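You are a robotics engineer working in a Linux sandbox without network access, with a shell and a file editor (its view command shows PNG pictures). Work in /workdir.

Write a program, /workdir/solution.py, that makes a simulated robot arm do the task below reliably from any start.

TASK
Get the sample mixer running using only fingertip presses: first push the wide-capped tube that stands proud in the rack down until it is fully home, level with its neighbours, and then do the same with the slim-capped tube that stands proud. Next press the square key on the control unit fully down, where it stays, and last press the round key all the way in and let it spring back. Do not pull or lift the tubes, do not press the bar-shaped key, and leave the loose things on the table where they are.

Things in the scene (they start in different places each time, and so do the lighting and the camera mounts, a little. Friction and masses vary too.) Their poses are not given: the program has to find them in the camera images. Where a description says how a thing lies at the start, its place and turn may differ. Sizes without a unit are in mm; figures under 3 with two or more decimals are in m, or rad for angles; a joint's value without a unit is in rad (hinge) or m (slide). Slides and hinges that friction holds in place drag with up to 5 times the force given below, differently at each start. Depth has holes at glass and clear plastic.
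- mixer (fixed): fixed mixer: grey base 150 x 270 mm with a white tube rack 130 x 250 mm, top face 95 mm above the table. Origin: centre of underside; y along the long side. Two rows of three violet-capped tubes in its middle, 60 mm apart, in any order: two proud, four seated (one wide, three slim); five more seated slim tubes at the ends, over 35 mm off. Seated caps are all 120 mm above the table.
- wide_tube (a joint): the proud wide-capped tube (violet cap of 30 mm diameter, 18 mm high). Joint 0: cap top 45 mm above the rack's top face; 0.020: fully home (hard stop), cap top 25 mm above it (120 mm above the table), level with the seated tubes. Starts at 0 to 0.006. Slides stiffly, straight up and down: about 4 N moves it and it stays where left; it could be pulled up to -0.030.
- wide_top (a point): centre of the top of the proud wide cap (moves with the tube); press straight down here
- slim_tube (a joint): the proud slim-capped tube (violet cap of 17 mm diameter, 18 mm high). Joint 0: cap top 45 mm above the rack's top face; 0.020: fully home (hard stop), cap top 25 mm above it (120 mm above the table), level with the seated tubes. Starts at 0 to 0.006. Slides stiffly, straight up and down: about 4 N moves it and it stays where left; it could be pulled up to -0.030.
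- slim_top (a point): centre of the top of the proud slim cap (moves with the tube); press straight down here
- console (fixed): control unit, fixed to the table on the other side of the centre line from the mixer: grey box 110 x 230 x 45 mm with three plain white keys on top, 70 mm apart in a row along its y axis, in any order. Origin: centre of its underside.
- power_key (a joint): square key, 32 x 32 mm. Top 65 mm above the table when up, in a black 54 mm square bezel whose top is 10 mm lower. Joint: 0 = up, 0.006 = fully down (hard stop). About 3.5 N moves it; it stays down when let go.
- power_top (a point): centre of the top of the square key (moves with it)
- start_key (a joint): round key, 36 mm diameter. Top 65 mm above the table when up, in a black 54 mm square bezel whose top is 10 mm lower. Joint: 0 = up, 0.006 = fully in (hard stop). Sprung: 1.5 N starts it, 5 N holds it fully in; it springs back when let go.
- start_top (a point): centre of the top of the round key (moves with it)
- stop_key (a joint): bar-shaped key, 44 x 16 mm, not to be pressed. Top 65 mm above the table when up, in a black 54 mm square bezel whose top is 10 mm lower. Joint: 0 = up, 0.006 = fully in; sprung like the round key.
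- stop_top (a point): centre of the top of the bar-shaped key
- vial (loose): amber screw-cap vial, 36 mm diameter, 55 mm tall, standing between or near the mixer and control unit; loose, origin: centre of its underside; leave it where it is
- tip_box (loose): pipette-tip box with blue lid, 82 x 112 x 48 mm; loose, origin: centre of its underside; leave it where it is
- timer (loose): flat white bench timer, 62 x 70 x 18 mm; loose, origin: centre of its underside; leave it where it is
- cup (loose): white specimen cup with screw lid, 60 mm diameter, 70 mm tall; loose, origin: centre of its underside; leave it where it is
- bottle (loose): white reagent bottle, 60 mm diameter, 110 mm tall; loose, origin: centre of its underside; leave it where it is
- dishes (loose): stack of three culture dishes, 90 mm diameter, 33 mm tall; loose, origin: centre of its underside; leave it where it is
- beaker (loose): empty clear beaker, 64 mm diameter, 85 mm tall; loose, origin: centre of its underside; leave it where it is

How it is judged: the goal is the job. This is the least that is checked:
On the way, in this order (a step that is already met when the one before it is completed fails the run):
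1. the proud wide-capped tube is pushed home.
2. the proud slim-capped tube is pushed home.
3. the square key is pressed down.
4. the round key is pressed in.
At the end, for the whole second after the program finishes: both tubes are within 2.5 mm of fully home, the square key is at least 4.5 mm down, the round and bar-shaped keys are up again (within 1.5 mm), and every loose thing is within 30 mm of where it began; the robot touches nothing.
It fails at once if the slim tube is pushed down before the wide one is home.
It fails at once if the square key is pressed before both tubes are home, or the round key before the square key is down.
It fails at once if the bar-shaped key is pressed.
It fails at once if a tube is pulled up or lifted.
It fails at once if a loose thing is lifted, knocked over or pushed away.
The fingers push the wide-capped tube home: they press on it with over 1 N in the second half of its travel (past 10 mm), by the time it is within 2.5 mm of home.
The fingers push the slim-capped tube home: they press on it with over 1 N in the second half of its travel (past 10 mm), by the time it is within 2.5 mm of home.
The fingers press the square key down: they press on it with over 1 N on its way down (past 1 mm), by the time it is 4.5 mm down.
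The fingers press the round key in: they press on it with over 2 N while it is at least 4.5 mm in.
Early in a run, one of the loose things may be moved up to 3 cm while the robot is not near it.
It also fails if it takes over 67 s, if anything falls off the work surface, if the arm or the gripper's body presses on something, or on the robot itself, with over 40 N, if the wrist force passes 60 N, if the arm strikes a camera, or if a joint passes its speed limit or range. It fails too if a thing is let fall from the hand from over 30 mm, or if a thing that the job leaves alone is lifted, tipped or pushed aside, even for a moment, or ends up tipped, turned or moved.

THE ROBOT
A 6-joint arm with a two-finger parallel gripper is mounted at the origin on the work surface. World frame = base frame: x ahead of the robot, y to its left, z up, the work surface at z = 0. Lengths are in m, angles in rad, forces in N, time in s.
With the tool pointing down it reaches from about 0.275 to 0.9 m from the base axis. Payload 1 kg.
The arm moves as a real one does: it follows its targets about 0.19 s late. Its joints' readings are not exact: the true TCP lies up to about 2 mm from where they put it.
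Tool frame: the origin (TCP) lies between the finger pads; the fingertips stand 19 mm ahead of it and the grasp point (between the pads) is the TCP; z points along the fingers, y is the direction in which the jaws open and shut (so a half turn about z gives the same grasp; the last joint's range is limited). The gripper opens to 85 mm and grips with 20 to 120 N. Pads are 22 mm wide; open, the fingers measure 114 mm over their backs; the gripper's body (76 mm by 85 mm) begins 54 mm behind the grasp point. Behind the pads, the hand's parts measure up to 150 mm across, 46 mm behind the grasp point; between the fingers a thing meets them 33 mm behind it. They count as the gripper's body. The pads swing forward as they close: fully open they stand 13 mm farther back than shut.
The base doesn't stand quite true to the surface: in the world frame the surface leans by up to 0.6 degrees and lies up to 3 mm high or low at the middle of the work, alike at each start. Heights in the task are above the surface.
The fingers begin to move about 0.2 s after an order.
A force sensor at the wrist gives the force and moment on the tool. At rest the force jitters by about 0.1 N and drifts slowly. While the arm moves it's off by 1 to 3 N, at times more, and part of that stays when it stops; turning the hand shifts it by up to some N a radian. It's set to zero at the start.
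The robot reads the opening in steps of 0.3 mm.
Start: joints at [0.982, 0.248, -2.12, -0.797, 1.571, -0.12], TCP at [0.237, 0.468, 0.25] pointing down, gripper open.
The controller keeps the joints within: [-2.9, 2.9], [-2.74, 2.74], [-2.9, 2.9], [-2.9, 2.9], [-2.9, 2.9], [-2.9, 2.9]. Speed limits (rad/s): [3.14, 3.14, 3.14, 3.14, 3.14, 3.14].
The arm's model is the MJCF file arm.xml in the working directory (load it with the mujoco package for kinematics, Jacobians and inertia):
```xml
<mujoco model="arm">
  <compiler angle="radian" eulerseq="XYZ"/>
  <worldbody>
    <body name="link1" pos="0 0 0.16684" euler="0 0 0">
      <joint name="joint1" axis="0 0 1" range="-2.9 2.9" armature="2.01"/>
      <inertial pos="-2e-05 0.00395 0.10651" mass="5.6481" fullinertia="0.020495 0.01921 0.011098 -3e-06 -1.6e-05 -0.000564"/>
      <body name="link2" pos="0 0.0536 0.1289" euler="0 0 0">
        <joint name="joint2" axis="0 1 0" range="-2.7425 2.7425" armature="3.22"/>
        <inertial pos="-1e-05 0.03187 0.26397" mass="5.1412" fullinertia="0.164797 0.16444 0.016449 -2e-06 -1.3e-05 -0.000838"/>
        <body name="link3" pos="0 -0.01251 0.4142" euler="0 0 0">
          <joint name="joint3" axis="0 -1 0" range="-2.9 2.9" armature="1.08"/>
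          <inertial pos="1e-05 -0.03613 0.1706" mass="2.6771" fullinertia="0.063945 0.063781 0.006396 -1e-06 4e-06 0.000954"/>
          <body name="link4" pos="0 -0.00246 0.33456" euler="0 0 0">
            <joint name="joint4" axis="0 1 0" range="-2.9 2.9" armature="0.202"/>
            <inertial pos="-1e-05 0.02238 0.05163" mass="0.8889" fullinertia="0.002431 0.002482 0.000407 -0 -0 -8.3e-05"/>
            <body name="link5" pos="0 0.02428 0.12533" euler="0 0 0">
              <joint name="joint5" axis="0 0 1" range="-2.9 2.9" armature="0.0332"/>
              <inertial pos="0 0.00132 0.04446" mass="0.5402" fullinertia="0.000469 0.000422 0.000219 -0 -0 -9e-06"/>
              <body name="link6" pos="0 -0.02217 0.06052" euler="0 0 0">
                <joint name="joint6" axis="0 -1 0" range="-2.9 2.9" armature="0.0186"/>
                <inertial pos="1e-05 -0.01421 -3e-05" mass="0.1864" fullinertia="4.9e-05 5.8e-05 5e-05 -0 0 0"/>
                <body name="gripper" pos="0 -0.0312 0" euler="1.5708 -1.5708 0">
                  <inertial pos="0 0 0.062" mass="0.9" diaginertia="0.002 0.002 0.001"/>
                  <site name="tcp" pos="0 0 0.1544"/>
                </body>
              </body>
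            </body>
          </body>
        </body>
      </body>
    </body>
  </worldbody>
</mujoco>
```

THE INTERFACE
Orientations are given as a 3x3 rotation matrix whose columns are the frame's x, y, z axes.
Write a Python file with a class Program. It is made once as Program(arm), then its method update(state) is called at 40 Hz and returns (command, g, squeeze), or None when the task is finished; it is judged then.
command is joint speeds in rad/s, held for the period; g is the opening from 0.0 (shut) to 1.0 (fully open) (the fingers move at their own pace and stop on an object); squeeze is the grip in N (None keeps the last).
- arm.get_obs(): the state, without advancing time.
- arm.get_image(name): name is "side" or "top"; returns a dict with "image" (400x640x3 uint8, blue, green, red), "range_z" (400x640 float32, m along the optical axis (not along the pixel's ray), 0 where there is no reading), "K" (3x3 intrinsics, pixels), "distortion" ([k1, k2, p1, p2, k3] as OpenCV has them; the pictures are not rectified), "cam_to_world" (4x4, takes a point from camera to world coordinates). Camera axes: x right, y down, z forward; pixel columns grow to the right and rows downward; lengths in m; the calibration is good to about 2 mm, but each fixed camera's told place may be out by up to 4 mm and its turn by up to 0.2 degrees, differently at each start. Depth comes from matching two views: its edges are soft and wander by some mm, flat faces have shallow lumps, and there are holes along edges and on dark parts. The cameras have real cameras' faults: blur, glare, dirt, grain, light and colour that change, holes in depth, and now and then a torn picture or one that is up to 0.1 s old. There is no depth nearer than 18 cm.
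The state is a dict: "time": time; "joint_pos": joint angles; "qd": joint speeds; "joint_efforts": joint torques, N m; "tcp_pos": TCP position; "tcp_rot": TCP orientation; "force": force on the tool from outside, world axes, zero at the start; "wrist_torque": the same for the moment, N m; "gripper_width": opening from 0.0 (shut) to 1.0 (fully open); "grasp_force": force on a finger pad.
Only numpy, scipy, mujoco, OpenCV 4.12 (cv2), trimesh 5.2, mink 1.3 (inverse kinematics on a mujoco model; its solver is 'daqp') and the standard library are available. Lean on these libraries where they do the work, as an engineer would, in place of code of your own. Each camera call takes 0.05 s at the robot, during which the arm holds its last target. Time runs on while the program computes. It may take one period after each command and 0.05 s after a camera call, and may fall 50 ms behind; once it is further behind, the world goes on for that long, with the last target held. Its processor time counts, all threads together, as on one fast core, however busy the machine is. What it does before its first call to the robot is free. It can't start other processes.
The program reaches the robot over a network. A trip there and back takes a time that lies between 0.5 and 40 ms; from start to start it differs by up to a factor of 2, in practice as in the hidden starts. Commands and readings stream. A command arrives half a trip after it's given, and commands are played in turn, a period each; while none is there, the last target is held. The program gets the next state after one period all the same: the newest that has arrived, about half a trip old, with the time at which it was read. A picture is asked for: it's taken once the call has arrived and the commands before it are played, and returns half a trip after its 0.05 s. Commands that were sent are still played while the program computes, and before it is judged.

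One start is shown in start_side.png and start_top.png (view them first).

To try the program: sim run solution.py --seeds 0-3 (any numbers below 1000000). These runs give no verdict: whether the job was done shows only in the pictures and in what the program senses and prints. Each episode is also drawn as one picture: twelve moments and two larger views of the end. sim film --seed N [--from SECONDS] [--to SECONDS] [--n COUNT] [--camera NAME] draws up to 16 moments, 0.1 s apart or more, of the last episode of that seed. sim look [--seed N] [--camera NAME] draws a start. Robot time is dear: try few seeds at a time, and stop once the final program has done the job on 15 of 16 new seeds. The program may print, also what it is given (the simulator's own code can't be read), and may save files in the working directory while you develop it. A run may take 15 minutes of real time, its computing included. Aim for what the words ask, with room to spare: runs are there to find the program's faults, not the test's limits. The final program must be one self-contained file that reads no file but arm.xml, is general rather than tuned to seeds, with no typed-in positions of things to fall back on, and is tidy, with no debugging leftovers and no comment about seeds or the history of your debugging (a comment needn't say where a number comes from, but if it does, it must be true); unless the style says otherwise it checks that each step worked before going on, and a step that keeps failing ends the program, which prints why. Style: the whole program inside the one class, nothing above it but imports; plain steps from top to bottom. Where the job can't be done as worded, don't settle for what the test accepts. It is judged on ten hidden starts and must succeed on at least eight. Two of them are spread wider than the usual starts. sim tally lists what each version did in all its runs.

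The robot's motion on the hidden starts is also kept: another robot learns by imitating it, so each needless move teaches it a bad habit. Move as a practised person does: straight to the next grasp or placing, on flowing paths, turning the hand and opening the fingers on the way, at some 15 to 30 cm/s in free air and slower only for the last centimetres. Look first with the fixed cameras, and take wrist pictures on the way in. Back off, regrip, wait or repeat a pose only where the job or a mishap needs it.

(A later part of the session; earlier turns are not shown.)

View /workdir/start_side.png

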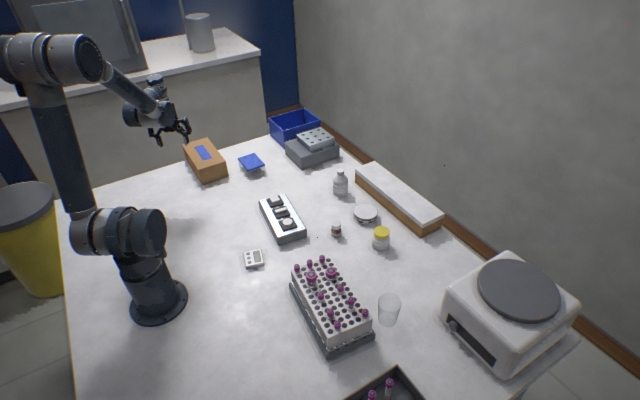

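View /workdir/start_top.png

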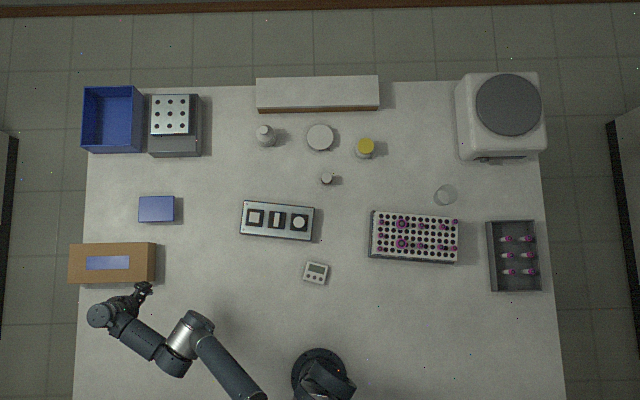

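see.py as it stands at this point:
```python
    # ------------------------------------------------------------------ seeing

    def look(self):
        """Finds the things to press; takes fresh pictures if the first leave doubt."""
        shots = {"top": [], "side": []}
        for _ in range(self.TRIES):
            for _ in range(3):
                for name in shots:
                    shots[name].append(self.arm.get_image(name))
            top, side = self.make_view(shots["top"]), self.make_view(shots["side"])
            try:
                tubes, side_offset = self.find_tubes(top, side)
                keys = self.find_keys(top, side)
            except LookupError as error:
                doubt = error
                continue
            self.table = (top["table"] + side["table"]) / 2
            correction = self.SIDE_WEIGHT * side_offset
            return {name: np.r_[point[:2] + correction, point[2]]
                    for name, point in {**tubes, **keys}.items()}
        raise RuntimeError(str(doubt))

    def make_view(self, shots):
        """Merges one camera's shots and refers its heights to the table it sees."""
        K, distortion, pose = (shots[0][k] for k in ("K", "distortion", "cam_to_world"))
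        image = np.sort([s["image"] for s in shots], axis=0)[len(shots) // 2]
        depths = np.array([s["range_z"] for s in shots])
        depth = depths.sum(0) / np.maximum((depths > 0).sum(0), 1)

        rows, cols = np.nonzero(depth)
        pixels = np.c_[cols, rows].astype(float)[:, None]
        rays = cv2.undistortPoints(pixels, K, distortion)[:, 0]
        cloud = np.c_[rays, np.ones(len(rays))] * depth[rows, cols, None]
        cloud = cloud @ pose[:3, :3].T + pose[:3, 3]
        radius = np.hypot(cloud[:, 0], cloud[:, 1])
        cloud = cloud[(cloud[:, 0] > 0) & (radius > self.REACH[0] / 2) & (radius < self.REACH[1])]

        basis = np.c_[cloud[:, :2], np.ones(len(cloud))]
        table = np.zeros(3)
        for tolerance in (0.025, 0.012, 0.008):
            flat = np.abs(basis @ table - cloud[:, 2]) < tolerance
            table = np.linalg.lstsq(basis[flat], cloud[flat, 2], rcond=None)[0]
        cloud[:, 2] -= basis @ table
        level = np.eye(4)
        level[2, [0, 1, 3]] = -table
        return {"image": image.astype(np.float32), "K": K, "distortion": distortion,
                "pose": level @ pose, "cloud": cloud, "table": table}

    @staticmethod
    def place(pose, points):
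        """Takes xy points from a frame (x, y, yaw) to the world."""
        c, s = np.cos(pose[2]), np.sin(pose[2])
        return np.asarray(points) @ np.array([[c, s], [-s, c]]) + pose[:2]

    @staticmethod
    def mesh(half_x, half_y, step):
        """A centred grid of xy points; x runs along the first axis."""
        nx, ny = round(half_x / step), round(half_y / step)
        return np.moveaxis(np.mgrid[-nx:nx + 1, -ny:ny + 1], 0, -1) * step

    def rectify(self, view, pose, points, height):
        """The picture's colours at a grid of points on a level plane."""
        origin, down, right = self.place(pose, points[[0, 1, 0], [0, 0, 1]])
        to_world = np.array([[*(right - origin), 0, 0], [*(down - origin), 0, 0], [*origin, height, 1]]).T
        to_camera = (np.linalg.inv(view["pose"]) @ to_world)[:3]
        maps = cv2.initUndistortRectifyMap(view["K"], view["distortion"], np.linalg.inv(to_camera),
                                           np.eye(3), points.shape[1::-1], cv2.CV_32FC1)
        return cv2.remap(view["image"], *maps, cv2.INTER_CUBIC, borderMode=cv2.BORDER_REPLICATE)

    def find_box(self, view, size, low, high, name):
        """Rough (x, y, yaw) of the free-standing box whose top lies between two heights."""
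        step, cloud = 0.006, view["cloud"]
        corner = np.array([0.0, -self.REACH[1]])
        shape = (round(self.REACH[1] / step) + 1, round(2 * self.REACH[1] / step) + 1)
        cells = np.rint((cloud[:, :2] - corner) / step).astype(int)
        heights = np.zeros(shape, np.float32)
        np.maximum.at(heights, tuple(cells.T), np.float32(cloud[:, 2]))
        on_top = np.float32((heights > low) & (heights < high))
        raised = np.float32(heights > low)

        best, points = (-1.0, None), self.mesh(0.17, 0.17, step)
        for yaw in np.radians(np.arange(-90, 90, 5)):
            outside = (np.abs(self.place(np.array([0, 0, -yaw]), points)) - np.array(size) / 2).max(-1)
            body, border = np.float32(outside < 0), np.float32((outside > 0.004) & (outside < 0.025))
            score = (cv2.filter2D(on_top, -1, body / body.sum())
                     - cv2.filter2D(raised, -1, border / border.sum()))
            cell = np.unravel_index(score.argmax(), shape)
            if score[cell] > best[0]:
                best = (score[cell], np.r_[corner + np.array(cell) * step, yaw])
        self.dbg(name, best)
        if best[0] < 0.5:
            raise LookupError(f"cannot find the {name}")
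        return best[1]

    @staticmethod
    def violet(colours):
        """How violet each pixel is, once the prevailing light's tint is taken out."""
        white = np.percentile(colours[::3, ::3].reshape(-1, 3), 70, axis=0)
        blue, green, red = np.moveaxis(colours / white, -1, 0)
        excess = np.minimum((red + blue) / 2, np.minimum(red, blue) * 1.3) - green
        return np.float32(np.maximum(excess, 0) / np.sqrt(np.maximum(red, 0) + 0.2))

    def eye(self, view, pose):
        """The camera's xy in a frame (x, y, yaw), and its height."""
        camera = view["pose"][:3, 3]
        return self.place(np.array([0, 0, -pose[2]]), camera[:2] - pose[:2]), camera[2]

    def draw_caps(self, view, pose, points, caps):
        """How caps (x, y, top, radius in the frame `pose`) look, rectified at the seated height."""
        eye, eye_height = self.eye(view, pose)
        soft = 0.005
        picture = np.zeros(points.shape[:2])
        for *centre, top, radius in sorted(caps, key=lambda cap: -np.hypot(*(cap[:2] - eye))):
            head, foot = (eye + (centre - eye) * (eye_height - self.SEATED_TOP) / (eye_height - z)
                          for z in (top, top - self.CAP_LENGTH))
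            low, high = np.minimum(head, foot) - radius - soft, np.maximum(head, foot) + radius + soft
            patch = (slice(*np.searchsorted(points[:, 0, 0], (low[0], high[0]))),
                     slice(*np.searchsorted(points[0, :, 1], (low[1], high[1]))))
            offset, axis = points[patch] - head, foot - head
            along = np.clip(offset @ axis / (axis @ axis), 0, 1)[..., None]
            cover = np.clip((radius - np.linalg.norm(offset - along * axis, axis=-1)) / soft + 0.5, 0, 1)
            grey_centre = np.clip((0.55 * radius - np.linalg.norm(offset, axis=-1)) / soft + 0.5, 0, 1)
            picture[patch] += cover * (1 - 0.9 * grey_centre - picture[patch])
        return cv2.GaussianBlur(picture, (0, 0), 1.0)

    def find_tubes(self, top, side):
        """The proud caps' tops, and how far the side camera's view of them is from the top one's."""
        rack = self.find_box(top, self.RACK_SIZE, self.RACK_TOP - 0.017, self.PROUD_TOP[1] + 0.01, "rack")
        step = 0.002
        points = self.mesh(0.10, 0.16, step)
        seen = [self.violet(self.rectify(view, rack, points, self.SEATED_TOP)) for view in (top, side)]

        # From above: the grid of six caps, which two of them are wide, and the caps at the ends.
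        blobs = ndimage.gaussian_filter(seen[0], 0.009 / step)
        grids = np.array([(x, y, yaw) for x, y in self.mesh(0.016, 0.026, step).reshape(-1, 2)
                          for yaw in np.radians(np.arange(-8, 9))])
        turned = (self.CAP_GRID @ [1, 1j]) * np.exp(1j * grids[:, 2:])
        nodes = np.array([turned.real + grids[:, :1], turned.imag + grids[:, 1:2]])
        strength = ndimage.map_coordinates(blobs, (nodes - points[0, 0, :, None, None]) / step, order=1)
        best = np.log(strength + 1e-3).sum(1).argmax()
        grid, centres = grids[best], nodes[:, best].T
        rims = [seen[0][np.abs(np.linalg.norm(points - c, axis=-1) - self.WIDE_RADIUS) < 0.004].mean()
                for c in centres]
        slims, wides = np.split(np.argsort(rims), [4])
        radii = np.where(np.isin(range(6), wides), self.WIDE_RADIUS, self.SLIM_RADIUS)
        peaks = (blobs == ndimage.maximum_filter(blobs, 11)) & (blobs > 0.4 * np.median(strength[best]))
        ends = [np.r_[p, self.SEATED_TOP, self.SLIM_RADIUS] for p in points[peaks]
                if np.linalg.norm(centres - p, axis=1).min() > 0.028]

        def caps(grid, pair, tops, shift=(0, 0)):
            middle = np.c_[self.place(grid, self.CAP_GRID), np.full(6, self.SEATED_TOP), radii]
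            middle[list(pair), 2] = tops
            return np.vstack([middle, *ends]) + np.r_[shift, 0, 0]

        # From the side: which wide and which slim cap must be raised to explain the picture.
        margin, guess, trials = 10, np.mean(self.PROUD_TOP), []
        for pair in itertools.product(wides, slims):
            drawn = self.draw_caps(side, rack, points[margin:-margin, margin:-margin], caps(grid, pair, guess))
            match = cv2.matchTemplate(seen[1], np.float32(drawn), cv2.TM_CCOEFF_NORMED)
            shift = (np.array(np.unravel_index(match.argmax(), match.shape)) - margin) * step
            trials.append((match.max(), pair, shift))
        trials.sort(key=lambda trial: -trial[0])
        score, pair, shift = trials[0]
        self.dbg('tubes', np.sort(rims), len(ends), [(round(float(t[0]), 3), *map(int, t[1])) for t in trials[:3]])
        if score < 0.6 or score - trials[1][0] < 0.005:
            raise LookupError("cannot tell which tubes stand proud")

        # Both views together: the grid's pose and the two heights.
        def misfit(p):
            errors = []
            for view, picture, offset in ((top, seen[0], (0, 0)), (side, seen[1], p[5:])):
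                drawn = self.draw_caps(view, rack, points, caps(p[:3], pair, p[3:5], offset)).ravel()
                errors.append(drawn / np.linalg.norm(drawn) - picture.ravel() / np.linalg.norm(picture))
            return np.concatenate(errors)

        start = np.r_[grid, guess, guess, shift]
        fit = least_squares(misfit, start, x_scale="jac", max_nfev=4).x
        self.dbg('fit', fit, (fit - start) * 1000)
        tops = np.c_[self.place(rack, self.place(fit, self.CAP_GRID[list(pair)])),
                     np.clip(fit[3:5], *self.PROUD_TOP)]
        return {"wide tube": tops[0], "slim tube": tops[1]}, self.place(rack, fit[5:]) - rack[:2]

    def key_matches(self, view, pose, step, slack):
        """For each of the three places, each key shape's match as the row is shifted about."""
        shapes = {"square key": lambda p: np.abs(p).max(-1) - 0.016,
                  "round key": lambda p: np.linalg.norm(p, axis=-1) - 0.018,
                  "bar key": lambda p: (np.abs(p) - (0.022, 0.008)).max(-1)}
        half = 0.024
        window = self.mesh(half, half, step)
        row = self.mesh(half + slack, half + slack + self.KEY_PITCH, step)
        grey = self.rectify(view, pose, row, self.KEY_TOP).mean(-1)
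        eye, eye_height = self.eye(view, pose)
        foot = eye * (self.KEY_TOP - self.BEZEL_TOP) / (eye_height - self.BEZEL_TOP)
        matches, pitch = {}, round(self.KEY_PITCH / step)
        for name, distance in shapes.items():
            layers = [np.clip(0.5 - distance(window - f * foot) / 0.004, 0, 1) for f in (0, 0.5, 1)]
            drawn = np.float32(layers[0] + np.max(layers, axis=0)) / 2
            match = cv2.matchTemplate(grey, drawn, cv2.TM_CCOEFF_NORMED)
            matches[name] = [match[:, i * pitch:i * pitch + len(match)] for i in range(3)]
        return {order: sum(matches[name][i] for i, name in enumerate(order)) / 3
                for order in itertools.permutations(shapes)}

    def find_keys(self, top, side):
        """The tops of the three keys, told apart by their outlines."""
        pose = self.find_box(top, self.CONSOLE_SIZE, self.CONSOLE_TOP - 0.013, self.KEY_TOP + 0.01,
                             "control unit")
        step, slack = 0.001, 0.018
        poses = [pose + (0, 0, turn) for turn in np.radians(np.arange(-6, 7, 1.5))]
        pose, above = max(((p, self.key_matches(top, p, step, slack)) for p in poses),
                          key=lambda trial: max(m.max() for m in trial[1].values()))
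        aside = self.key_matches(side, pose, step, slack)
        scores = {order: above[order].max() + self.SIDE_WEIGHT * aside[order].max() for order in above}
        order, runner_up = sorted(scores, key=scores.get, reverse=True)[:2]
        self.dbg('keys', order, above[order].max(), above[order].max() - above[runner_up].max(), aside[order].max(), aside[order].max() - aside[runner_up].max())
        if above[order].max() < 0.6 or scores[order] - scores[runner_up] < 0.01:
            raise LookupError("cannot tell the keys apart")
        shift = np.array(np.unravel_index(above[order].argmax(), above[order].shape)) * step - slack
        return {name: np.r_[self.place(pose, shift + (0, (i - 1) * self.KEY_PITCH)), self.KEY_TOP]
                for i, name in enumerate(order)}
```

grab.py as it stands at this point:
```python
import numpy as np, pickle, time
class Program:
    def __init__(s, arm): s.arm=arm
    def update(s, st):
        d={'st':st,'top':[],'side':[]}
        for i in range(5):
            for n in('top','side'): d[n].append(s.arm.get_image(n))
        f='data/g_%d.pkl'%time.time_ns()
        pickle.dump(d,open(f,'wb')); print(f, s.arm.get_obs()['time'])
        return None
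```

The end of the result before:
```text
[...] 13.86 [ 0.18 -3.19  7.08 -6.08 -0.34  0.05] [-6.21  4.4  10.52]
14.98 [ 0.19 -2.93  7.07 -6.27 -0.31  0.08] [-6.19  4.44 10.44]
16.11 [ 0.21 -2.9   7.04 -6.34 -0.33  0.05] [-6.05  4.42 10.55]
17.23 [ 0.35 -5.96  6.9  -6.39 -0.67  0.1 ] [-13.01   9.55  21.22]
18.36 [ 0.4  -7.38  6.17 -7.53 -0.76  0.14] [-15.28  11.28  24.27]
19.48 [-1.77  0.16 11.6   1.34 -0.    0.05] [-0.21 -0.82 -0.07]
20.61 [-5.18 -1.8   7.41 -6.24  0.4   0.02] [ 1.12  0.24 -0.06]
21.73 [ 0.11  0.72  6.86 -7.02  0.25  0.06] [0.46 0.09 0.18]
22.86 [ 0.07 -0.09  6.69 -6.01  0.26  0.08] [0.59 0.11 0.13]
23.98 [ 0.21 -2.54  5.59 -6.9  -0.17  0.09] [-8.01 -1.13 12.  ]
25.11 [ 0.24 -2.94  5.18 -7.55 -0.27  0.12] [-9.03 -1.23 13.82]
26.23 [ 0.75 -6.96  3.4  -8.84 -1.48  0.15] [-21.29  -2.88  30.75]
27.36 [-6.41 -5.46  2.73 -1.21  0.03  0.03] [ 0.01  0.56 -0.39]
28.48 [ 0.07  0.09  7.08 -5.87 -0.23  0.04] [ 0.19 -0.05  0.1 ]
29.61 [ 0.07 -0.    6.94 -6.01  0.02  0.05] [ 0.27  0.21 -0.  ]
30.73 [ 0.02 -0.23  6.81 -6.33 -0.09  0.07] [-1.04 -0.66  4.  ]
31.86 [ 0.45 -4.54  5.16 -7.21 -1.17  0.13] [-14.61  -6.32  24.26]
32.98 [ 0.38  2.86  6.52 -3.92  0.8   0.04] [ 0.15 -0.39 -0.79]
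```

```bash
cd /workdir; sed -i '/BPoly/d;/Rotation/d' head.py; cat > move.py <<'E'
    # The presses, in order: name, height when home, least travel to be felt (m),
    # and a force (N) above any drag or spring, which only the hard stop can give.
    PRESSES = (("wide tube", SEATED_TOP, 0.011, 26.0),
               ("slim tube", SEATED_TOP, 0.011, 26.0),
               ("square key", KEY_TOP - KEY_TRAVEL, 0.0045, 23.0),
               ("round key", KEY_TOP - KEY_TRAVEL, 0.003, 11.0))

    # The robot and its pace.
    START_JOINTS = np.array([0.982, 0.248, -2.12, -0.797, 1.571, -0.12])
    PERIOD, LAG = 0.025, 0.2
    FINGERTIP = 0.019                    # ahead of the TCP
    SQUEEZE = 40.0
    CRUISE, VERTICAL, APPROACH, CREEP = 0.27, 0.15, 0.025, 0.008
    CLEARANCE = 0.03
    TOUCH_FORCE = 2.0
    UP = np.array([0.0, 0.0, 1.0])

    SIDE_WEIGHT = 0.3                    # the side camera's say, beside the top one's
    TRIES = 3

    def __init__(self, arm):
        cv2.setNumThreads(1)
        self.arm = arm
        self.model = mujoco.MjModel.from_xml_path("arm.xml")
        self.data = mujoco.MjData(self.model)
        self.steps = self.run()

    def update(self, state):
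        self.state = state
        self.tip = state["tcp_pos"] + self.FINGERTIP * state["tcp_rot"][:, 2]
        return next(self.steps, None)

    # ------------------------------------------------------------------ the job

    def run(self):
        # At rest the joints sag a little below the target that the controller holds.
        at_start = np.allclose(self.state["joint_pos"], self.START_JOINTS, atol=0.02)
        self.joints = np.array(self.START_JOINTS if at_start else self.state["joint_pos"])
        self.goal = self.kinematics(self.joints)[0]
        self.felt = []                   # fingertip height and upward force, one per period
        self.level_error = None          # how far the hard stops lie above where the cameras put them
        try:
            tops = self.look()
            for name, home, travel, force in self.PRESSES:
                yield from self.press(name, tops[name], home, travel, force)
            yield from self.let_spring_back()
            print("Done: both tubes home, square key down, round key pressed and back up.")
        except RuntimeError as error:
            print("Stopped:", error)
            if self.felt:
                yield from self.follow([(self.goal + 2 * self.CLEARANCE * self.UP, self.VERTICAL)])

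    def press(self, name, top, home, least_travel, force):
        """Presses one thing to its hard stop, and checks how far it went and where it ended."""
        table_height = self.table @ (top[0], top[1], 1)
        level = table_height + (self.level_error or 0.0)
        tolerance = 0.012 if self.level_error is None else 0.005
        first_touch = -np.inf
        # After a miss, aim where the side camera saw it, and then as far the other way.
        for attempt, lean in enumerate((0.0, 0.7, -0.7)):
            yield from self.go_over(top + np.r_[lean * self.side_offset, level])
            touch = yield from self.push(top[2] - home, level + home, tolerance, force + 3 * attempt)
            if touch is None:
                trouble = "met no hard stop"
            else:
                first_touch = max(first_touch, touch)
                travel, error = first_touch - self.tip[2], self.tip[2] - level - home
                trouble = f"went {travel * 1000:.1f} mm and stopped {error * 1000:+.1f} mm from the expected height"
                if travel > least_travel and abs(error) < tolerance:
                    print(f"The {name} {trouble}.")
                    self.level_error = self.tip[2] - table_height - home
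                    return
            print(f"Try {attempt + 1} failed: the {name} {trouble}.")
        raise RuntimeError(f"could not press the {name} home")

    def push(self, travel, bottom, tolerance, force):
        """Pushes straight down until `force` is met; returns the height of first touch, or None."""
        self.rest_force = np.median([f for _, f in self.felt[-6:]], axis=0)
        touch, stop, speed = self.tip[2], bottom, self.APPROACH
        while self.tip[2] > bottom - tolerance and self.goal[2] > bottom - tolerance - 0.015:
            load = self.state["force"] - self.rest_force
            if load[2] > force:
                return touch
            if load[2] < self.TOUCH_FORCE:
                touch = self.tip[2]
            else:
                stop = touch - travel
            # The arm lags, so slow down ahead of the hard stop and as the force builds up.
            wanted = min((self.tip[2] - stop - 0.002) / (1.5 * self.LAG), 0.0015 * (force - load[2]))
            speed += 0.4 * (np.clip(wanted, self.CREEP, self.APPROACH) - speed)
            # Giving way sideways keeps the arm's flexing from loading the thing askew.
            yield self.command(self.goal + self.PERIOD * np.r_[0.00015 * load[:2], -speed])
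        return None

    def let_spring_back(self):
        """Leaves the round key, feeling that it follows the fingers up."""
        bottom, since = self.tip[2], len(self.felt)
        yield from self.follow([(np.r_[self.goal[:2], bottom + self.KEY_TRAVEL], self.APPROACH),
                                (np.r_[self.goal[:2], bottom + 2 * self.CLEARANCE], self.VERTICAL)])
        loads = [f[2] - self.rest_force[2] for z, f in self.felt[since:] if 0.001 < z - bottom < 0.005]
        self.dbg('spring', np.round(loads, 1))
        if not loads or np.median(loads) < 1.0:
            raise RuntimeError("did not feel the round key spring back")

    # ------------------------------------------------------------------ moving

    def go_over(self, top):
        """One flowing move to just above `top`, ending on the way down at the approach speed."""
        hover = top + self.CLEARANCE * self.UP
        legs, start = [], self.goal
        if self.felt:
            start = np.r_[start[:2], max(self.tip[2] + 1.2 * self.CLEARANCE, hover[2])]
            legs.append((start, self.VERTICAL))
        across = hover[:2] - start[:2]
        distance = np.linalg.norm(across)
        if distance > 0.15:
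            # Keep clear of the robot's base, and come down only once past the rack.
            share = np.clip(-start[:2] @ across / distance ** 2, 0, 1)
            nearest = start[:2] + share * across
            widen = (self.REACH[0] + 0.04) / np.linalg.norm(nearest)
            if widen > 1 and 0.1 < share < 1 - 0.1 / distance:
                legs.append((np.r_[nearest * widen, start[2]], self.CRUISE))
            height = min(start[2], hover[2] + 2 * self.CLEARANCE) if self.felt else hover[2] + 0.02
            legs.append((np.r_[hover[:2] - 0.09 * across / distance, max(height, hover[2])], self.CRUISE))
        legs += [(hover, 0.8 * self.CRUISE), (top + 0.014 * self.UP, 0.1), (top + 0.006 * self.UP, self.APPROACH)]
        yield from self.follow(legs, end_velocity=-self.APPROACH * self.UP)

    def follow(self, legs, end_velocity=(0, 0, 0)):
        """Moves the fingertips along (point, speed) legs, with the corners and speed changes rounded off."""
        points = np.array([self.goal] + [point for point, _ in legs])
        times = np.r_[0, np.cumsum(np.linalg.norm(np.diff(points, axis=0), axis=1) / [v for _, v in legs])]
        points, times = np.vstack([points, points[-1] + end_velocity]), np.r_[times, times[-1] + 1]
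        blend = 9
        ticks = np.arange(-blend * self.PERIOD, times[-1], self.PERIOD)
        path = np.array([np.interp(ticks, times, axis) for axis in points.T]).T
        window = np.hanning(2 * blend + 1)
        path = ndimage.convolve1d(path, window / window.sum(), axis=0, mode="nearest")
        end = times[-2] + (0 if np.any(end_velocity) else blend * self.PERIOD)
        for point in path[ticks <= end][2:]:
            yield self.command(point)

    def kinematics(self, joints):
        """The fingertips' position, the direction they point in, and their Jacobian."""
        self.data.qpos[:] = joints
        mujoco.mj_kinematics(self.model, self.data)
        mujoco.mj_comPos(self.model, self.data)
        tcp = self.data.site("tcp")
        direction = tcp.xmat.reshape(3, 3)[:, 2].copy()
        tip = tcp.xpos + self.FINGERTIP * direction
        jacobian = np.zeros((6, 6))
        mujoco.mj_jac(self.model, self.data, jacobian[:3], jacobian[3:], tip, self.model.body("gripper").id)
        return tip, direction, jacobian

    def command(self, goal):
        """One period's command that takes the shut fingers to `goal`, pointing down.

        The hand's turn about the vertical doesn't matter for a press, so the last joint stays still.
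        """
        self.goal = goal
        self.felt.append((self.tip[2], np.array(self.state["force"])))
        joints = self.joints.copy()
        for _ in range(2):
            tip, direction, jacobian = self.kinematics(joints)
            error = np.r_[goal - tip, 0.2 * np.cross(direction, -self.UP)[:2]]
            joints[:5] += np.linalg.solve(jacobian[:5, :5], error)
        speeds = (joints - self.joints) / self.PERIOD
        speeds /= max(1.0, np.abs(speeds).max() / 2.0)
        self.joints += speeds * self.PERIOD
        return speeds, 0.0, self.SQUEEZE

E
python - <<'E'
s=open('see.py').read()
s=s.replace("tubes, side_offset = self","tubes, self.side_offset = self").replace("SIDE_WEIGHT * side_offset","SIDE_WEIGHT * self.side_offset")
open('see.py','w').write(s)
E
cat > build.sh <<'X'
cat head.py move.py see.py | grep -v 'self.dbg(' > solution.py
cat head.py move.py see.py > exp.py
cat >> exp.py <<'E'

import pickle,time
def dbg(s,*a): print('  ',*[np.round(x,4) if isinstance(x,(float,np.floating,np.ndarray)) else x for x in a])
Program.dbg=dbg
_u=Program.update
class Rec:
    def __init__(s,a): s.a=a;s.d={'top':[],'side':[]}
    def get_image(s,n): s.d[n].append(s.a.get_image(n));return s.d[n][-1]
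def update(s,st):
    if not hasattr(s,'log'): s.log=[];s.arm=Rec(s.arm)
    c=_u(s,st)
    s.log.append(np.r_[st['time'],s.tip,s.goal,st['force'],st['wrist_torque']])
    if c is None:
        n=time.time_ns();np.save('data/m_%d.npy'%n,np.array(s.log));pickle.dump(s.arm.d,open('data/g_%d.pkl'%n,'wb'));print(n)
    return c
Program.update=update
E
X
sh build.sh; sim run exp.py --seeds 2-4
```

```text
seed 2: ran (18.59 s, 0.68 s of it while the program computed)
  peaks (forces smoothed over 0.04 s; joint_speed as a share of its limit): {'wrist_N': 36.74, 'joint_speed': 0.24}
  printed:
       rack (np.float32(0.9669011), array([ 0.396     , -0.258     , -0.34906585]))
       tubes [0.0176 0.0274 0.0277 0.0477 0.2255 0.2507] 5 [(0.943, 5, 3), (0.871, 5, 0), (0.869, 5, 1)]
       fit [-0.0012 -0.0052 -0.0295  0.139   0.1379 -0.0024 -0.0017] [ 0.812  -1.2442  5.4025  1.9996  0.8787 -0.4179  0.2941]
       control unit (np.float32(0.9061166), array([ 0.504     ,  0.198     , -0.43633231]))
       keys ('square key', 'bar key', 'round key') 0.9568 0.0498 0.6464 -0.0096
    The wide tube went 19.6 mm and stopped -5.3 mm from the expected height.
    The slim tube went 16.5 mm and stopped +0.1 mm from the expected height.
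    The square key went 6.9 mm and stopped -0.5 mm from the expected height.
    The round key went 5.8 mm and stopped -0.1 mm from the expected height.
       spring [3.8 3.  2.3]
    Done: both tubes home, square key down, round key pressed and back up.
    1799213757943912184
seed 3: ran (18.08 s, 0.67 s of it while the program computed)
  peaks (forces smoothed over 0.04 s; joint_speed as a share of its limit): {'wrist_N': 35.15, 'joint_speed': 0.17}
  printed:
       rack (np.float32(0.9387466), array([0.57      , 0.18      , 0.08726646]))
       tubes [0.0128 0.0146 0.0149 0.0388 0.1648 0.1956] 5 [(0.885, 3, 4), (0.765, 3, 1), (0.764, 3, 0)]
       fit [-0.0031 -0.0072 -0.0308  0.1366  0.1372 -0.0039 -0.0046] [ 0.9122  0.7993  4.1402 -0.3628  0.1804  0.0581 -0.5524]
       control unit (np.float32(0.92388237), array([ 0.576     , -0.27      , -0.17453293]))
       keys ('round key', 'square key', 'bar key') 0.9734 0.0501 0.4954 0.0025
    The wide tube went 19.9 mm and stopped -3.7 mm from the expected height.
    The slim tube went 19.7 mm and stopped +0.2 mm from the expected height.
    The square key went 6.8 mm and stopped -1.3 mm from the expected height.
    The round key went 5.9 mm and stopped -0.1 mm from the expected height.
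       spring [4.2 3.7 2.7 1.7]
    Done: both tubes home, square key down, round key pressed and back up.
    1799213757708114488
seed 4: ran (18.28 s, 0.72 s of it while the program computed)
  peaks (forces smoothed over 0.04 s; joint_speed as a share of its limit): {'wrist_N': 37.86, 'joint_speed': 0.22}
  printed:
       rack (np.float32(0.94515246), array([ 0.462     , -0.246     , -0.26179939]))
       tubes [0.0159 0.0166 0.0183 0.0195 0.0969 0.1492] 5 [(0.928, 5, 0), (0.86, 5, 1), (0.85, 5, 3)]
       fit [ 0.0008 -0.0109 -0.0299  0.1405  0.1363  0.0024  0.0048] [  2.8379  -0.9494 -29.936    3.5254  -0.7468  -1.5668   0.825 ]
       control unit (np.float32(0.94236827), array([ 0.474     ,  0.186     , -0.26179939]))
       keys ('square key', 'bar key', 'round key') 0.9779 0.0498 0.877 0.0107
    The wide tube went 19.9 mm and stopped +3.2 mm from the expected height.
    The slim tube went 16.5 mm and stopped -0.1 mm from the expected height.
    The square key went 6.8 mm and stopped -0.3 mm from the expected height.
    The round key went 5.8 mm and stopped +0.2 mm from the expected height.
       spring [4.1 3.7 3.3 2. ]
    Done: both tubes home, square key down, round key pressed and back up.
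    1799213758195979289
seed 2 drawn, picture: /workdir/pics/film_13_2.png
seed 3 drawn, picture: /workdir/pics/film_13_3.png
seed 4 drawn, picture: /workdir/pics/film_13_4.png
3 run
```

```bash
cd /workdir; cat > plot.py <<'E'
import numpy as np,glob,cv2,sys
R=[]
for f in sorted(glob.glob('data/m_*'))[-int(sys.argv[1]):]:
    L=np.load(f);im=np.full((420,1800,3),255,np.uint8);t=L[:,0]*90
    v=np.r_[0,np.linalg.norm(np.diff(L[:,1:4],axis=0),axis=1)/.025]
    for y in range(0,420,50): cv2.line(im,(0,400-y),(1800,400-y),(225,225,225))
    for y,c in((L[:,3]*2000-50,(0,0,0)),(L[:,9]*10,(0,0,255)),(np.hypot(L[:,7],L[:,8])*10,(0,160,255)),(v*1000,(255,0,0))):
        cv2.polylines(im,[np.int32(np.c_[t,400-y])],False,c,1,cv2.LINE_AA)
    R.append(im)
    on=np.flatnonzero((L[1:,9]>2.5)&(L[:-1,9]<=2.5));print([ (round(L[i,0],1),np.round((L[i,1:3]-L[i,4:6])*1e3,1).tolist(), np.round((L[i+24,1:3]-L[i,1:3])*1e3,1).tolist()) for i in on if i+24<len(L)])
cv2.imwrite('a.png',np.vstack(R))
E
python plot.py 3
```

View /workdir/a.png

```text
[(np.float64(4.1), [0.6, 0.0], [0.3, -0.1]), (np.float64(7.4), [0.5, -0.2], [0.5, 0.0]), (np.float64(12.4), [0.1, -0.1], [0.2, -0.2]), (np.float64(15.2), [0.1, -0.1], [0.2, -0.1])]
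[(np.float64(5.0), [0.3, -0.2], [0.4, -0.2]), (np.float64(8.5), [0.2, -0.3], [0.2, -0.2]), (np.float64(12.8), [0.1, -0.2], [0.3, -0.0]), (np.float64(15.7), [0.2, -0.1], [0.2, 0.0])]
[(np.float64(4.9), [1.5, -0.8], [0.3, -0.2]), (np.float64(8.3), [0.1, -0.1], [0.2, -0.2]), (np.float64(12.6), [0.1, -0.2], [0.3, 0.0]), (np.float64(15.4), [0.2, -0.1], [0.2, 0.0])]
```

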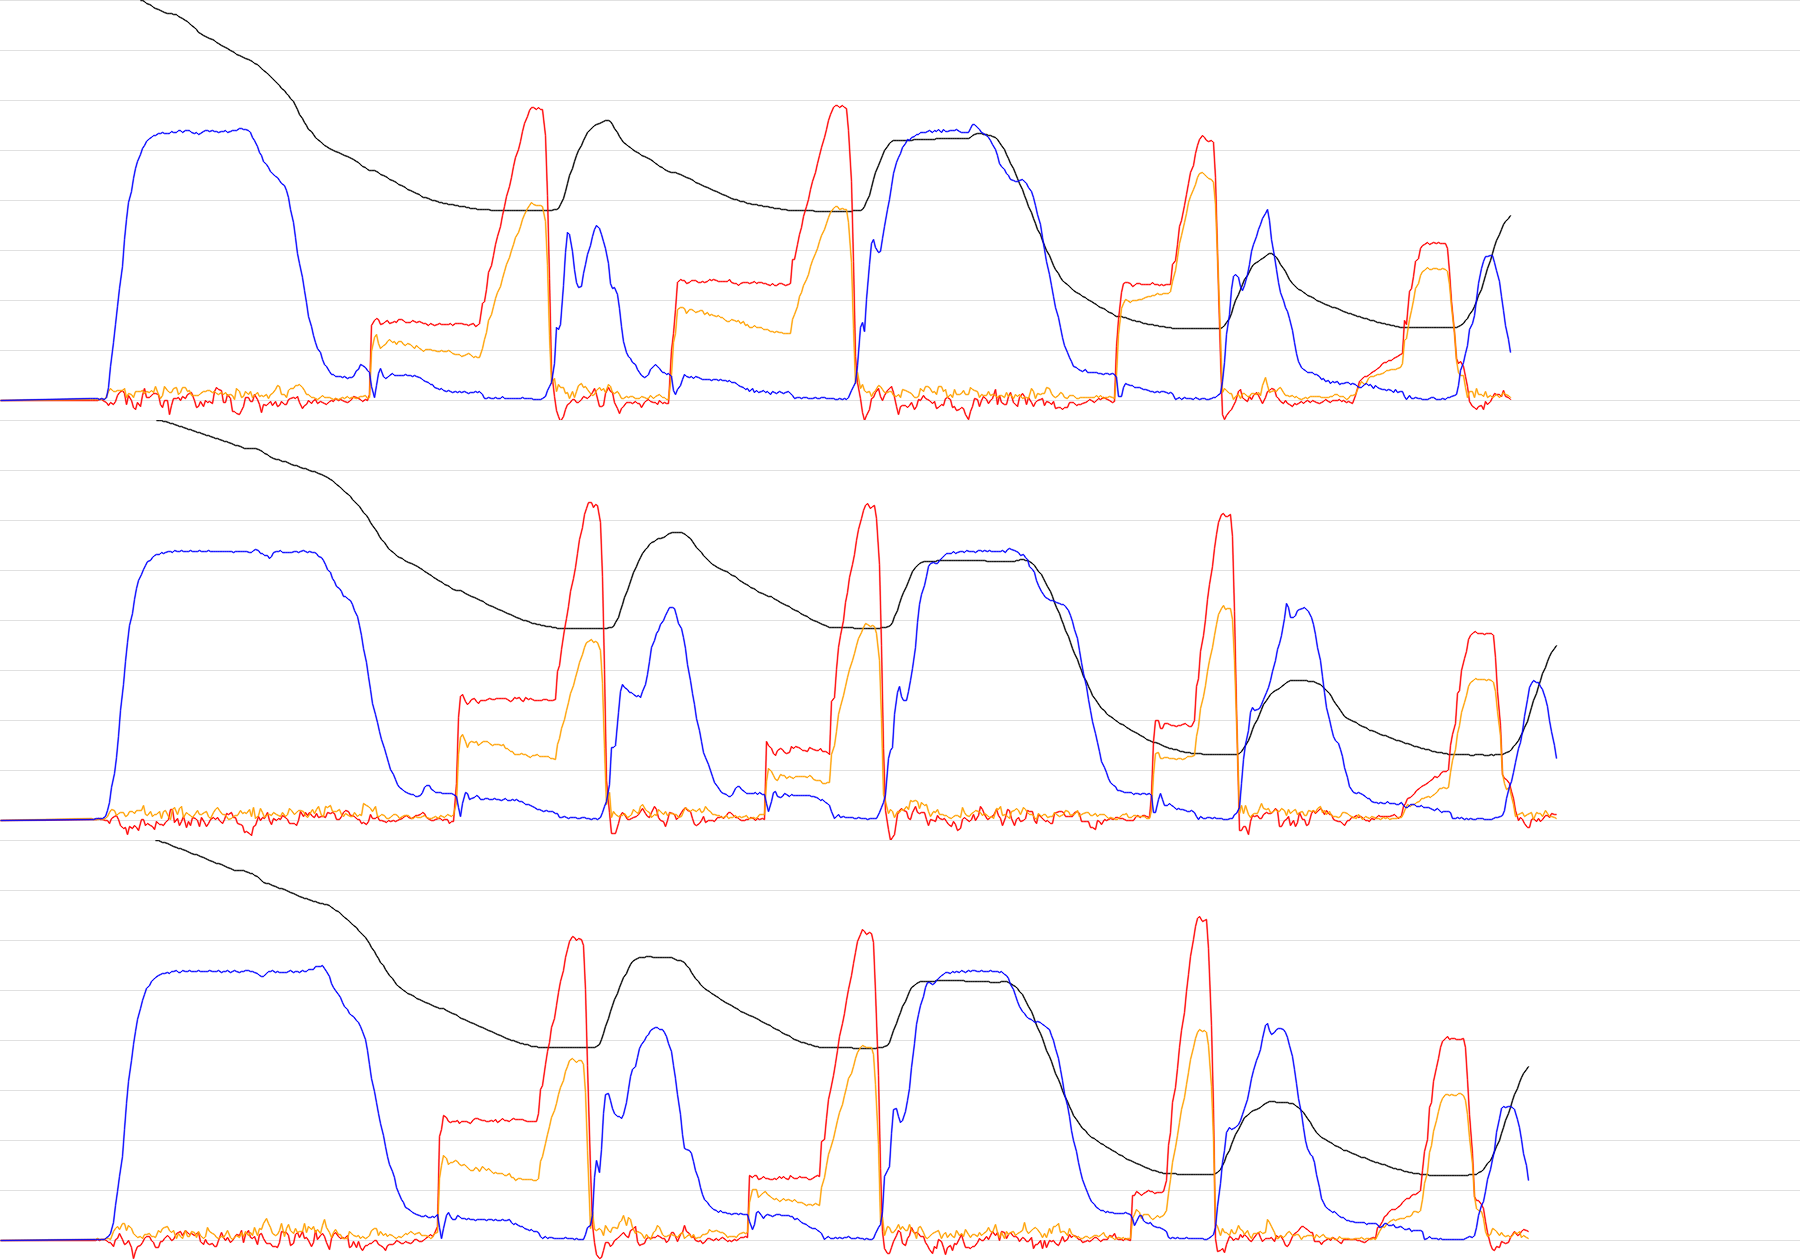

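```bash
cd /workdir; python - <<'E'
s=open('move.py').read()
a=s.index('    def push');b=s.index('    def let_spring')
s=s[:a]+'''    def push(self, travel, bottom, tolerance, force):
        """Pushes straight down until `force` is met; returns the height of first touch, or None."""
        self.free_force = np.median([f for _, f in self.felt[-6:]])
        touch, stop, speed = self.tip[2], bottom, self.APPROACH
        while self.tip[2] > bottom - tolerance and self.goal[2] > bottom - tolerance - 0.015:
            load = self.state["force"][2] - self.free_force
            if load > force:
                return touch
            if load < self.TOUCH_FORCE:
                touch = self.tip[2]
            else:
                stop = touch - travel
            # The arm lags, so slow down ahead of the hard stop and as the force builds up.
            wanted = min((self.tip[2] - stop - 0.002) / (1.5 * self.LAG), 0.0015 * (force - load))
            speed += 0.4 * (np.clip(wanted, self.CREEP, self.APPROACH) - speed)
            yield self.command(self.goal - speed * self.PERIOD * self.UP)
        return None

'''+s[b:]
s=s.replace("f[2] - self.rest_force[2]","f - self.free_force").replace('np.array(self.state["force"])))','self.state["force"][2]))')
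a=s.index('        across = hover');b=s.index('        yield from self.follow(legs, end')
s=s[:a]+'''        across = hover[:2] - start[:2]
        distance = np.linalg.norm(across)
        if distance > 0.15:
            # Swing wide if the straight line passes close to the robot's base.
            share = -start[:2] @ across / distance ** 2
            nearest = start[:2] + share * across
            widen = (self.REACH[0] + 0.04) / np.linalg.norm(nearest)
            if widen > 1 and 0.1 < share < 1 - 0.1 / distance:
                legs.append((np.r_[nearest * widen, start[2]], self.CRUISE))
            # Stay above the rack and the loose things until nearly there.
            height = max(hover[2] + 0.01, self.RACK_TOP + 2 * self.CLEARANCE)
            legs.append((np.r_[hover[:2] - 0.09 * across / distance, height], self.CRUISE))
        legs += [(hover, 0.8 * self.CRUISE),
                 (top + 0.014 * self.UP, 0.7 * self.VERTICAL),
                 (top + 0.006 * self.UP, self.APPROACH)]
'''+s[b:]
s=s.replace('''        self.felt = []                   # fingertip height and upward force, one per period
        self.level_error = None          # how far the hard stops lie above where the cameras put them
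''','').replace('''        self.steps = self.run()
''','''        self.state = self.tip = None     # the latest reading, and the fingertips' position in it
        self.joints = self.goal = None   # the commanded joints and fingertip position
        self.table = None                # (a, b, c): the table's height is a x + b y + c
        self.side_offset = None          # the side camera's xy for the caps, less the top one's
        self.level_error = None          # how far the hard stops lie above where the cameras put them
        self.free_force = 0.0            # the force reading just before a touch
        self.felt = []                   # fingertip height and upward force, one per period
        self.steps = self.run()
''').replace('''                trouble = f"went {travel * 1000:.1f} mm and stopped {error * 1000:+.1f} mm from the expected height"
''','''                trouble = (f"went {travel * 1000:.1f} mm and stopped "
                           f"{error * 1000:+.1f} mm from the expected height")
''').replace('trouble','outcome').replace("At rest the joints sag a little below the target that the controller holds.","At the start the joints read a little off the target that the controller holds.").replace("    TRIES = 3","    LOOKS = 3")
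open('move.py','w').write(s)
s=open('see.py').read().replace('self.TRIES','self.LOOKS');open('see.py','w').write(s)
E
sed -i 's/TRIES=1/LOOKS=1/' off.py
sh build.sh; sed 's/self.go_over(top + np.r_\[lean \* self.side_offset, level\])/self.go_over(top + np.r_[lean * self.side_offset, level] + (attempt==0)*np.array({"slim tube":[.026,0,0],"square key":[.031,0,0]}.get(name,[0,0,0])))/' exp.py > fault.py; sim run fault.py --seeds 5 | grep -v '^       '; sim run exp.py --seeds 6-9
```

```text
seed 5: ran (19.57 s, 0.65 s of it while the program computed)
  peaks (forces smoothed over 0.04 s; joint_speed as a share of its limit): {'wrist_N': 41.39, 'joint_speed': 0.19}
  printed:
    The wide tube went 16.6 mm and stopped -4.9 mm from the expected height.
    Try 1 failed: the slim tube met no hard stop.
    The slim tube went 16.1 mm and stopped -0.1 mm from the expected height.
    The square key went 7.7 mm and stopped -0.6 mm from the expected height.
    The round key went 5.3 mm and stopped +1.4 mm from the expected height.
    Done: both tubes home, square key down, round key pressed and back up.
    1799213806443415073
seed 5 drawn, picture: /workdir/pics/film_14_5.png
1 run
seed 6: ran (18.23 s, 0.67 s of it while the program computed)
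  peaks (forces smoothed over 0.04 s; joint_speed as a share of its limit): {'wrist_N': 38.84, 'joint_speed': 0.23}
  printed:
       rack (np.float32(0.9686411), array([ 0.48, -0.33,  0.  ]))
       tubes [0.0317 0.0352 0.0401 0.0558 0.1414 0.2094] 5 [(0.932, 4, 1), (0.866, 4, 0), (0.862, 4, 2)]
       fit [ 0.0013 -0.0089 -0.0762  0.1387  0.1374  0.0039  0.0022] [ 1.3426 -2.9118 -6.3749  1.6807  0.4427 -0.0998  2.1859]
       control unit (np.float32(0.9584007), array([ 0.522     ,  0.126     , -0.08726646]))
       keys ('square key', 'bar key', 'round key') 0.973 0.0487 0.8164 0.0206
    The wide tube went 19.1 mm and stopped -5.0 mm from the expected height.
    The slim tube went 16.2 mm and stopped +0.2 mm from the expected height.
    The square key went 6.5 mm and stopped +0.6 mm from the expected height.
    The round key went 5.5 mm and stopped +0.4 mm from the expected height.
       spring [3.8 3.3 2.6 1.8]
    Done: both tubes home, square key down, round key pressed and back up.
    1799213816660858754
seed 7: ran (17.41 s, 0.67 s of it while the program computed)
  peaks (forces smoothed over 0.04 s; joint_speed as a share of its limit): {'wrist_N': 38.44, 'joint_speed': 0.18}
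  printed:
       rack (np.float32(0.9554894), array([ 0.612     ,  0.102     , -0.61086524]))
       tubes [0.0168 0.0239 0.0239 0.0495 0.1994 0.2248] 5 [(0.93, 3, 5), (0.85, 3, 1), (0.842, 3, 4)]
       fit [ 0.0003 -0.0086 -0.0414  0.1342  0.1373 -0.0045  0.0024] [ 0.2631  1.4354 -6.4459 -2.8271  0.2772 -0.4582  0.3855]
       control unit (np.float32(0.93900704), array([ 0.42      , -0.288     , -0.34906585]))
       keys ('round key', 'square key', 'bar key') 0.9832 0.052 0.7107 0.0341
    The wide tube went 15.1 mm and stopped +1.3 mm from the expected height.
    The slim tube went 17.2 mm and stopped -0.3 mm from the expected height.
    The square key went 6.4 mm and stopped +0.5 mm from the expected height.
    The round key went 5.4 mm and stopped +0.2 mm from the expected height.
       spring [3.8 3.2 2.4 1.7]
    Done: both tubes home, square key down, round key pressed and back up.
    1799213816443200847
seed 8: ran (17.57 s, 0.66 s of it while the program computed)
  peaks (forces smoothed over 0.04 s; joint_speed as a share of its limit): {'wrist_N': 39.24, 'joint_speed': 0.18}
  printed:
       rack (np.float32(0.9469613), array([ 0.63      , -0.078     ,  0.43633231]))
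       tubes [0.0237 0.0246 0.0282 0.0423 0.1864 0.2156] 5 [(0.919, 4, 5), (0.844, 4, 3), (0.838, 4, 1)]
       fit [-0.0016 -0.0087 -0.0021  0.1363  0.1343  0.0054  0.0014] [ 2.4153 -0.6563 32.8431 -0.7377 -2.7463 -0.5626  1.4111]
       control unit (np.float32(0.91108006), array([0.552     , 0.318     , 0.17453293]))
       keys ('bar key', 'round key', 'square key') 0.9801 0.0581 0.8648 0.0347
    The wide tube went 17.6 mm and stopped +2.9 mm from the expected height.
    The slim tube went 14.7 mm and stopped +0.1 mm from the expected height.
    The square key went 6.6 mm and stopped +0.4 mm from the expected height.
    The round key went 5.5 mm and stopped +0.1 mm from the expected height.
       spring [3.9 3.1 1.9 1.5]
    Done: both tubes home, square key down, round key pressed and back up.
    1799213818386111741
seed 9: ran (15.92 s, 0.65 s of it while the program computed)
  peaks (forces smoothed over 0.04 s; joint_speed as a share of its limit): {'wrist_N': 38.17, 'joint_speed': 0.17}
  printed:
       rack (np.float32(0.94573647), array([0.45      , 0.288     , 0.52359878]))
       tubes [0.0242 0.0271 0.0318 0.0427 0.1419 0.1833] 5 [(0.882, 5, 1), (0.793, 5, 4), (0.788, 5, 2)]
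       fit [-0.0017 -0.0114 -0.0004  0.1353  0.1362 -0.0045  0.0106] [ 2.3203  2.6064 -0.3655 -1.7418 -0.8194 -0.4895 -1.4108]
       control unit (np.float32(0.92341506), array([ 0.636     , -0.15      ,  0.61086524]))
       keys ('bar key', 'round key', 'square key') 0.9685 0.0519 0.8894 0.029
    The wide tube went 17.1 mm and stopped -2.2 mm from the expected height.
    The slim tube went 17.7 mm and stopped +0.1 mm from the expected height.
    The square key went 6.4 mm and stopped +0.3 mm from the expected height.
    The round key went 6.2 mm and stopped +0.3 mm from the expected height.
       spring [4.1 3.8 3.1 2.2]
    Done: both tubes home, square key down, round key pressed and back up.
    1799213818011015963
seed 6 drawn, picture: /workdir/pics/film_18_6.png
seed 7 drawn, picture: /workdir/pics/film_18_7.png
seed 8 drawn, picture: /workdir/pics/film_18_8.png
seed 9 drawn, picture: /workdir/pics/film_18_9.png
4 run
```

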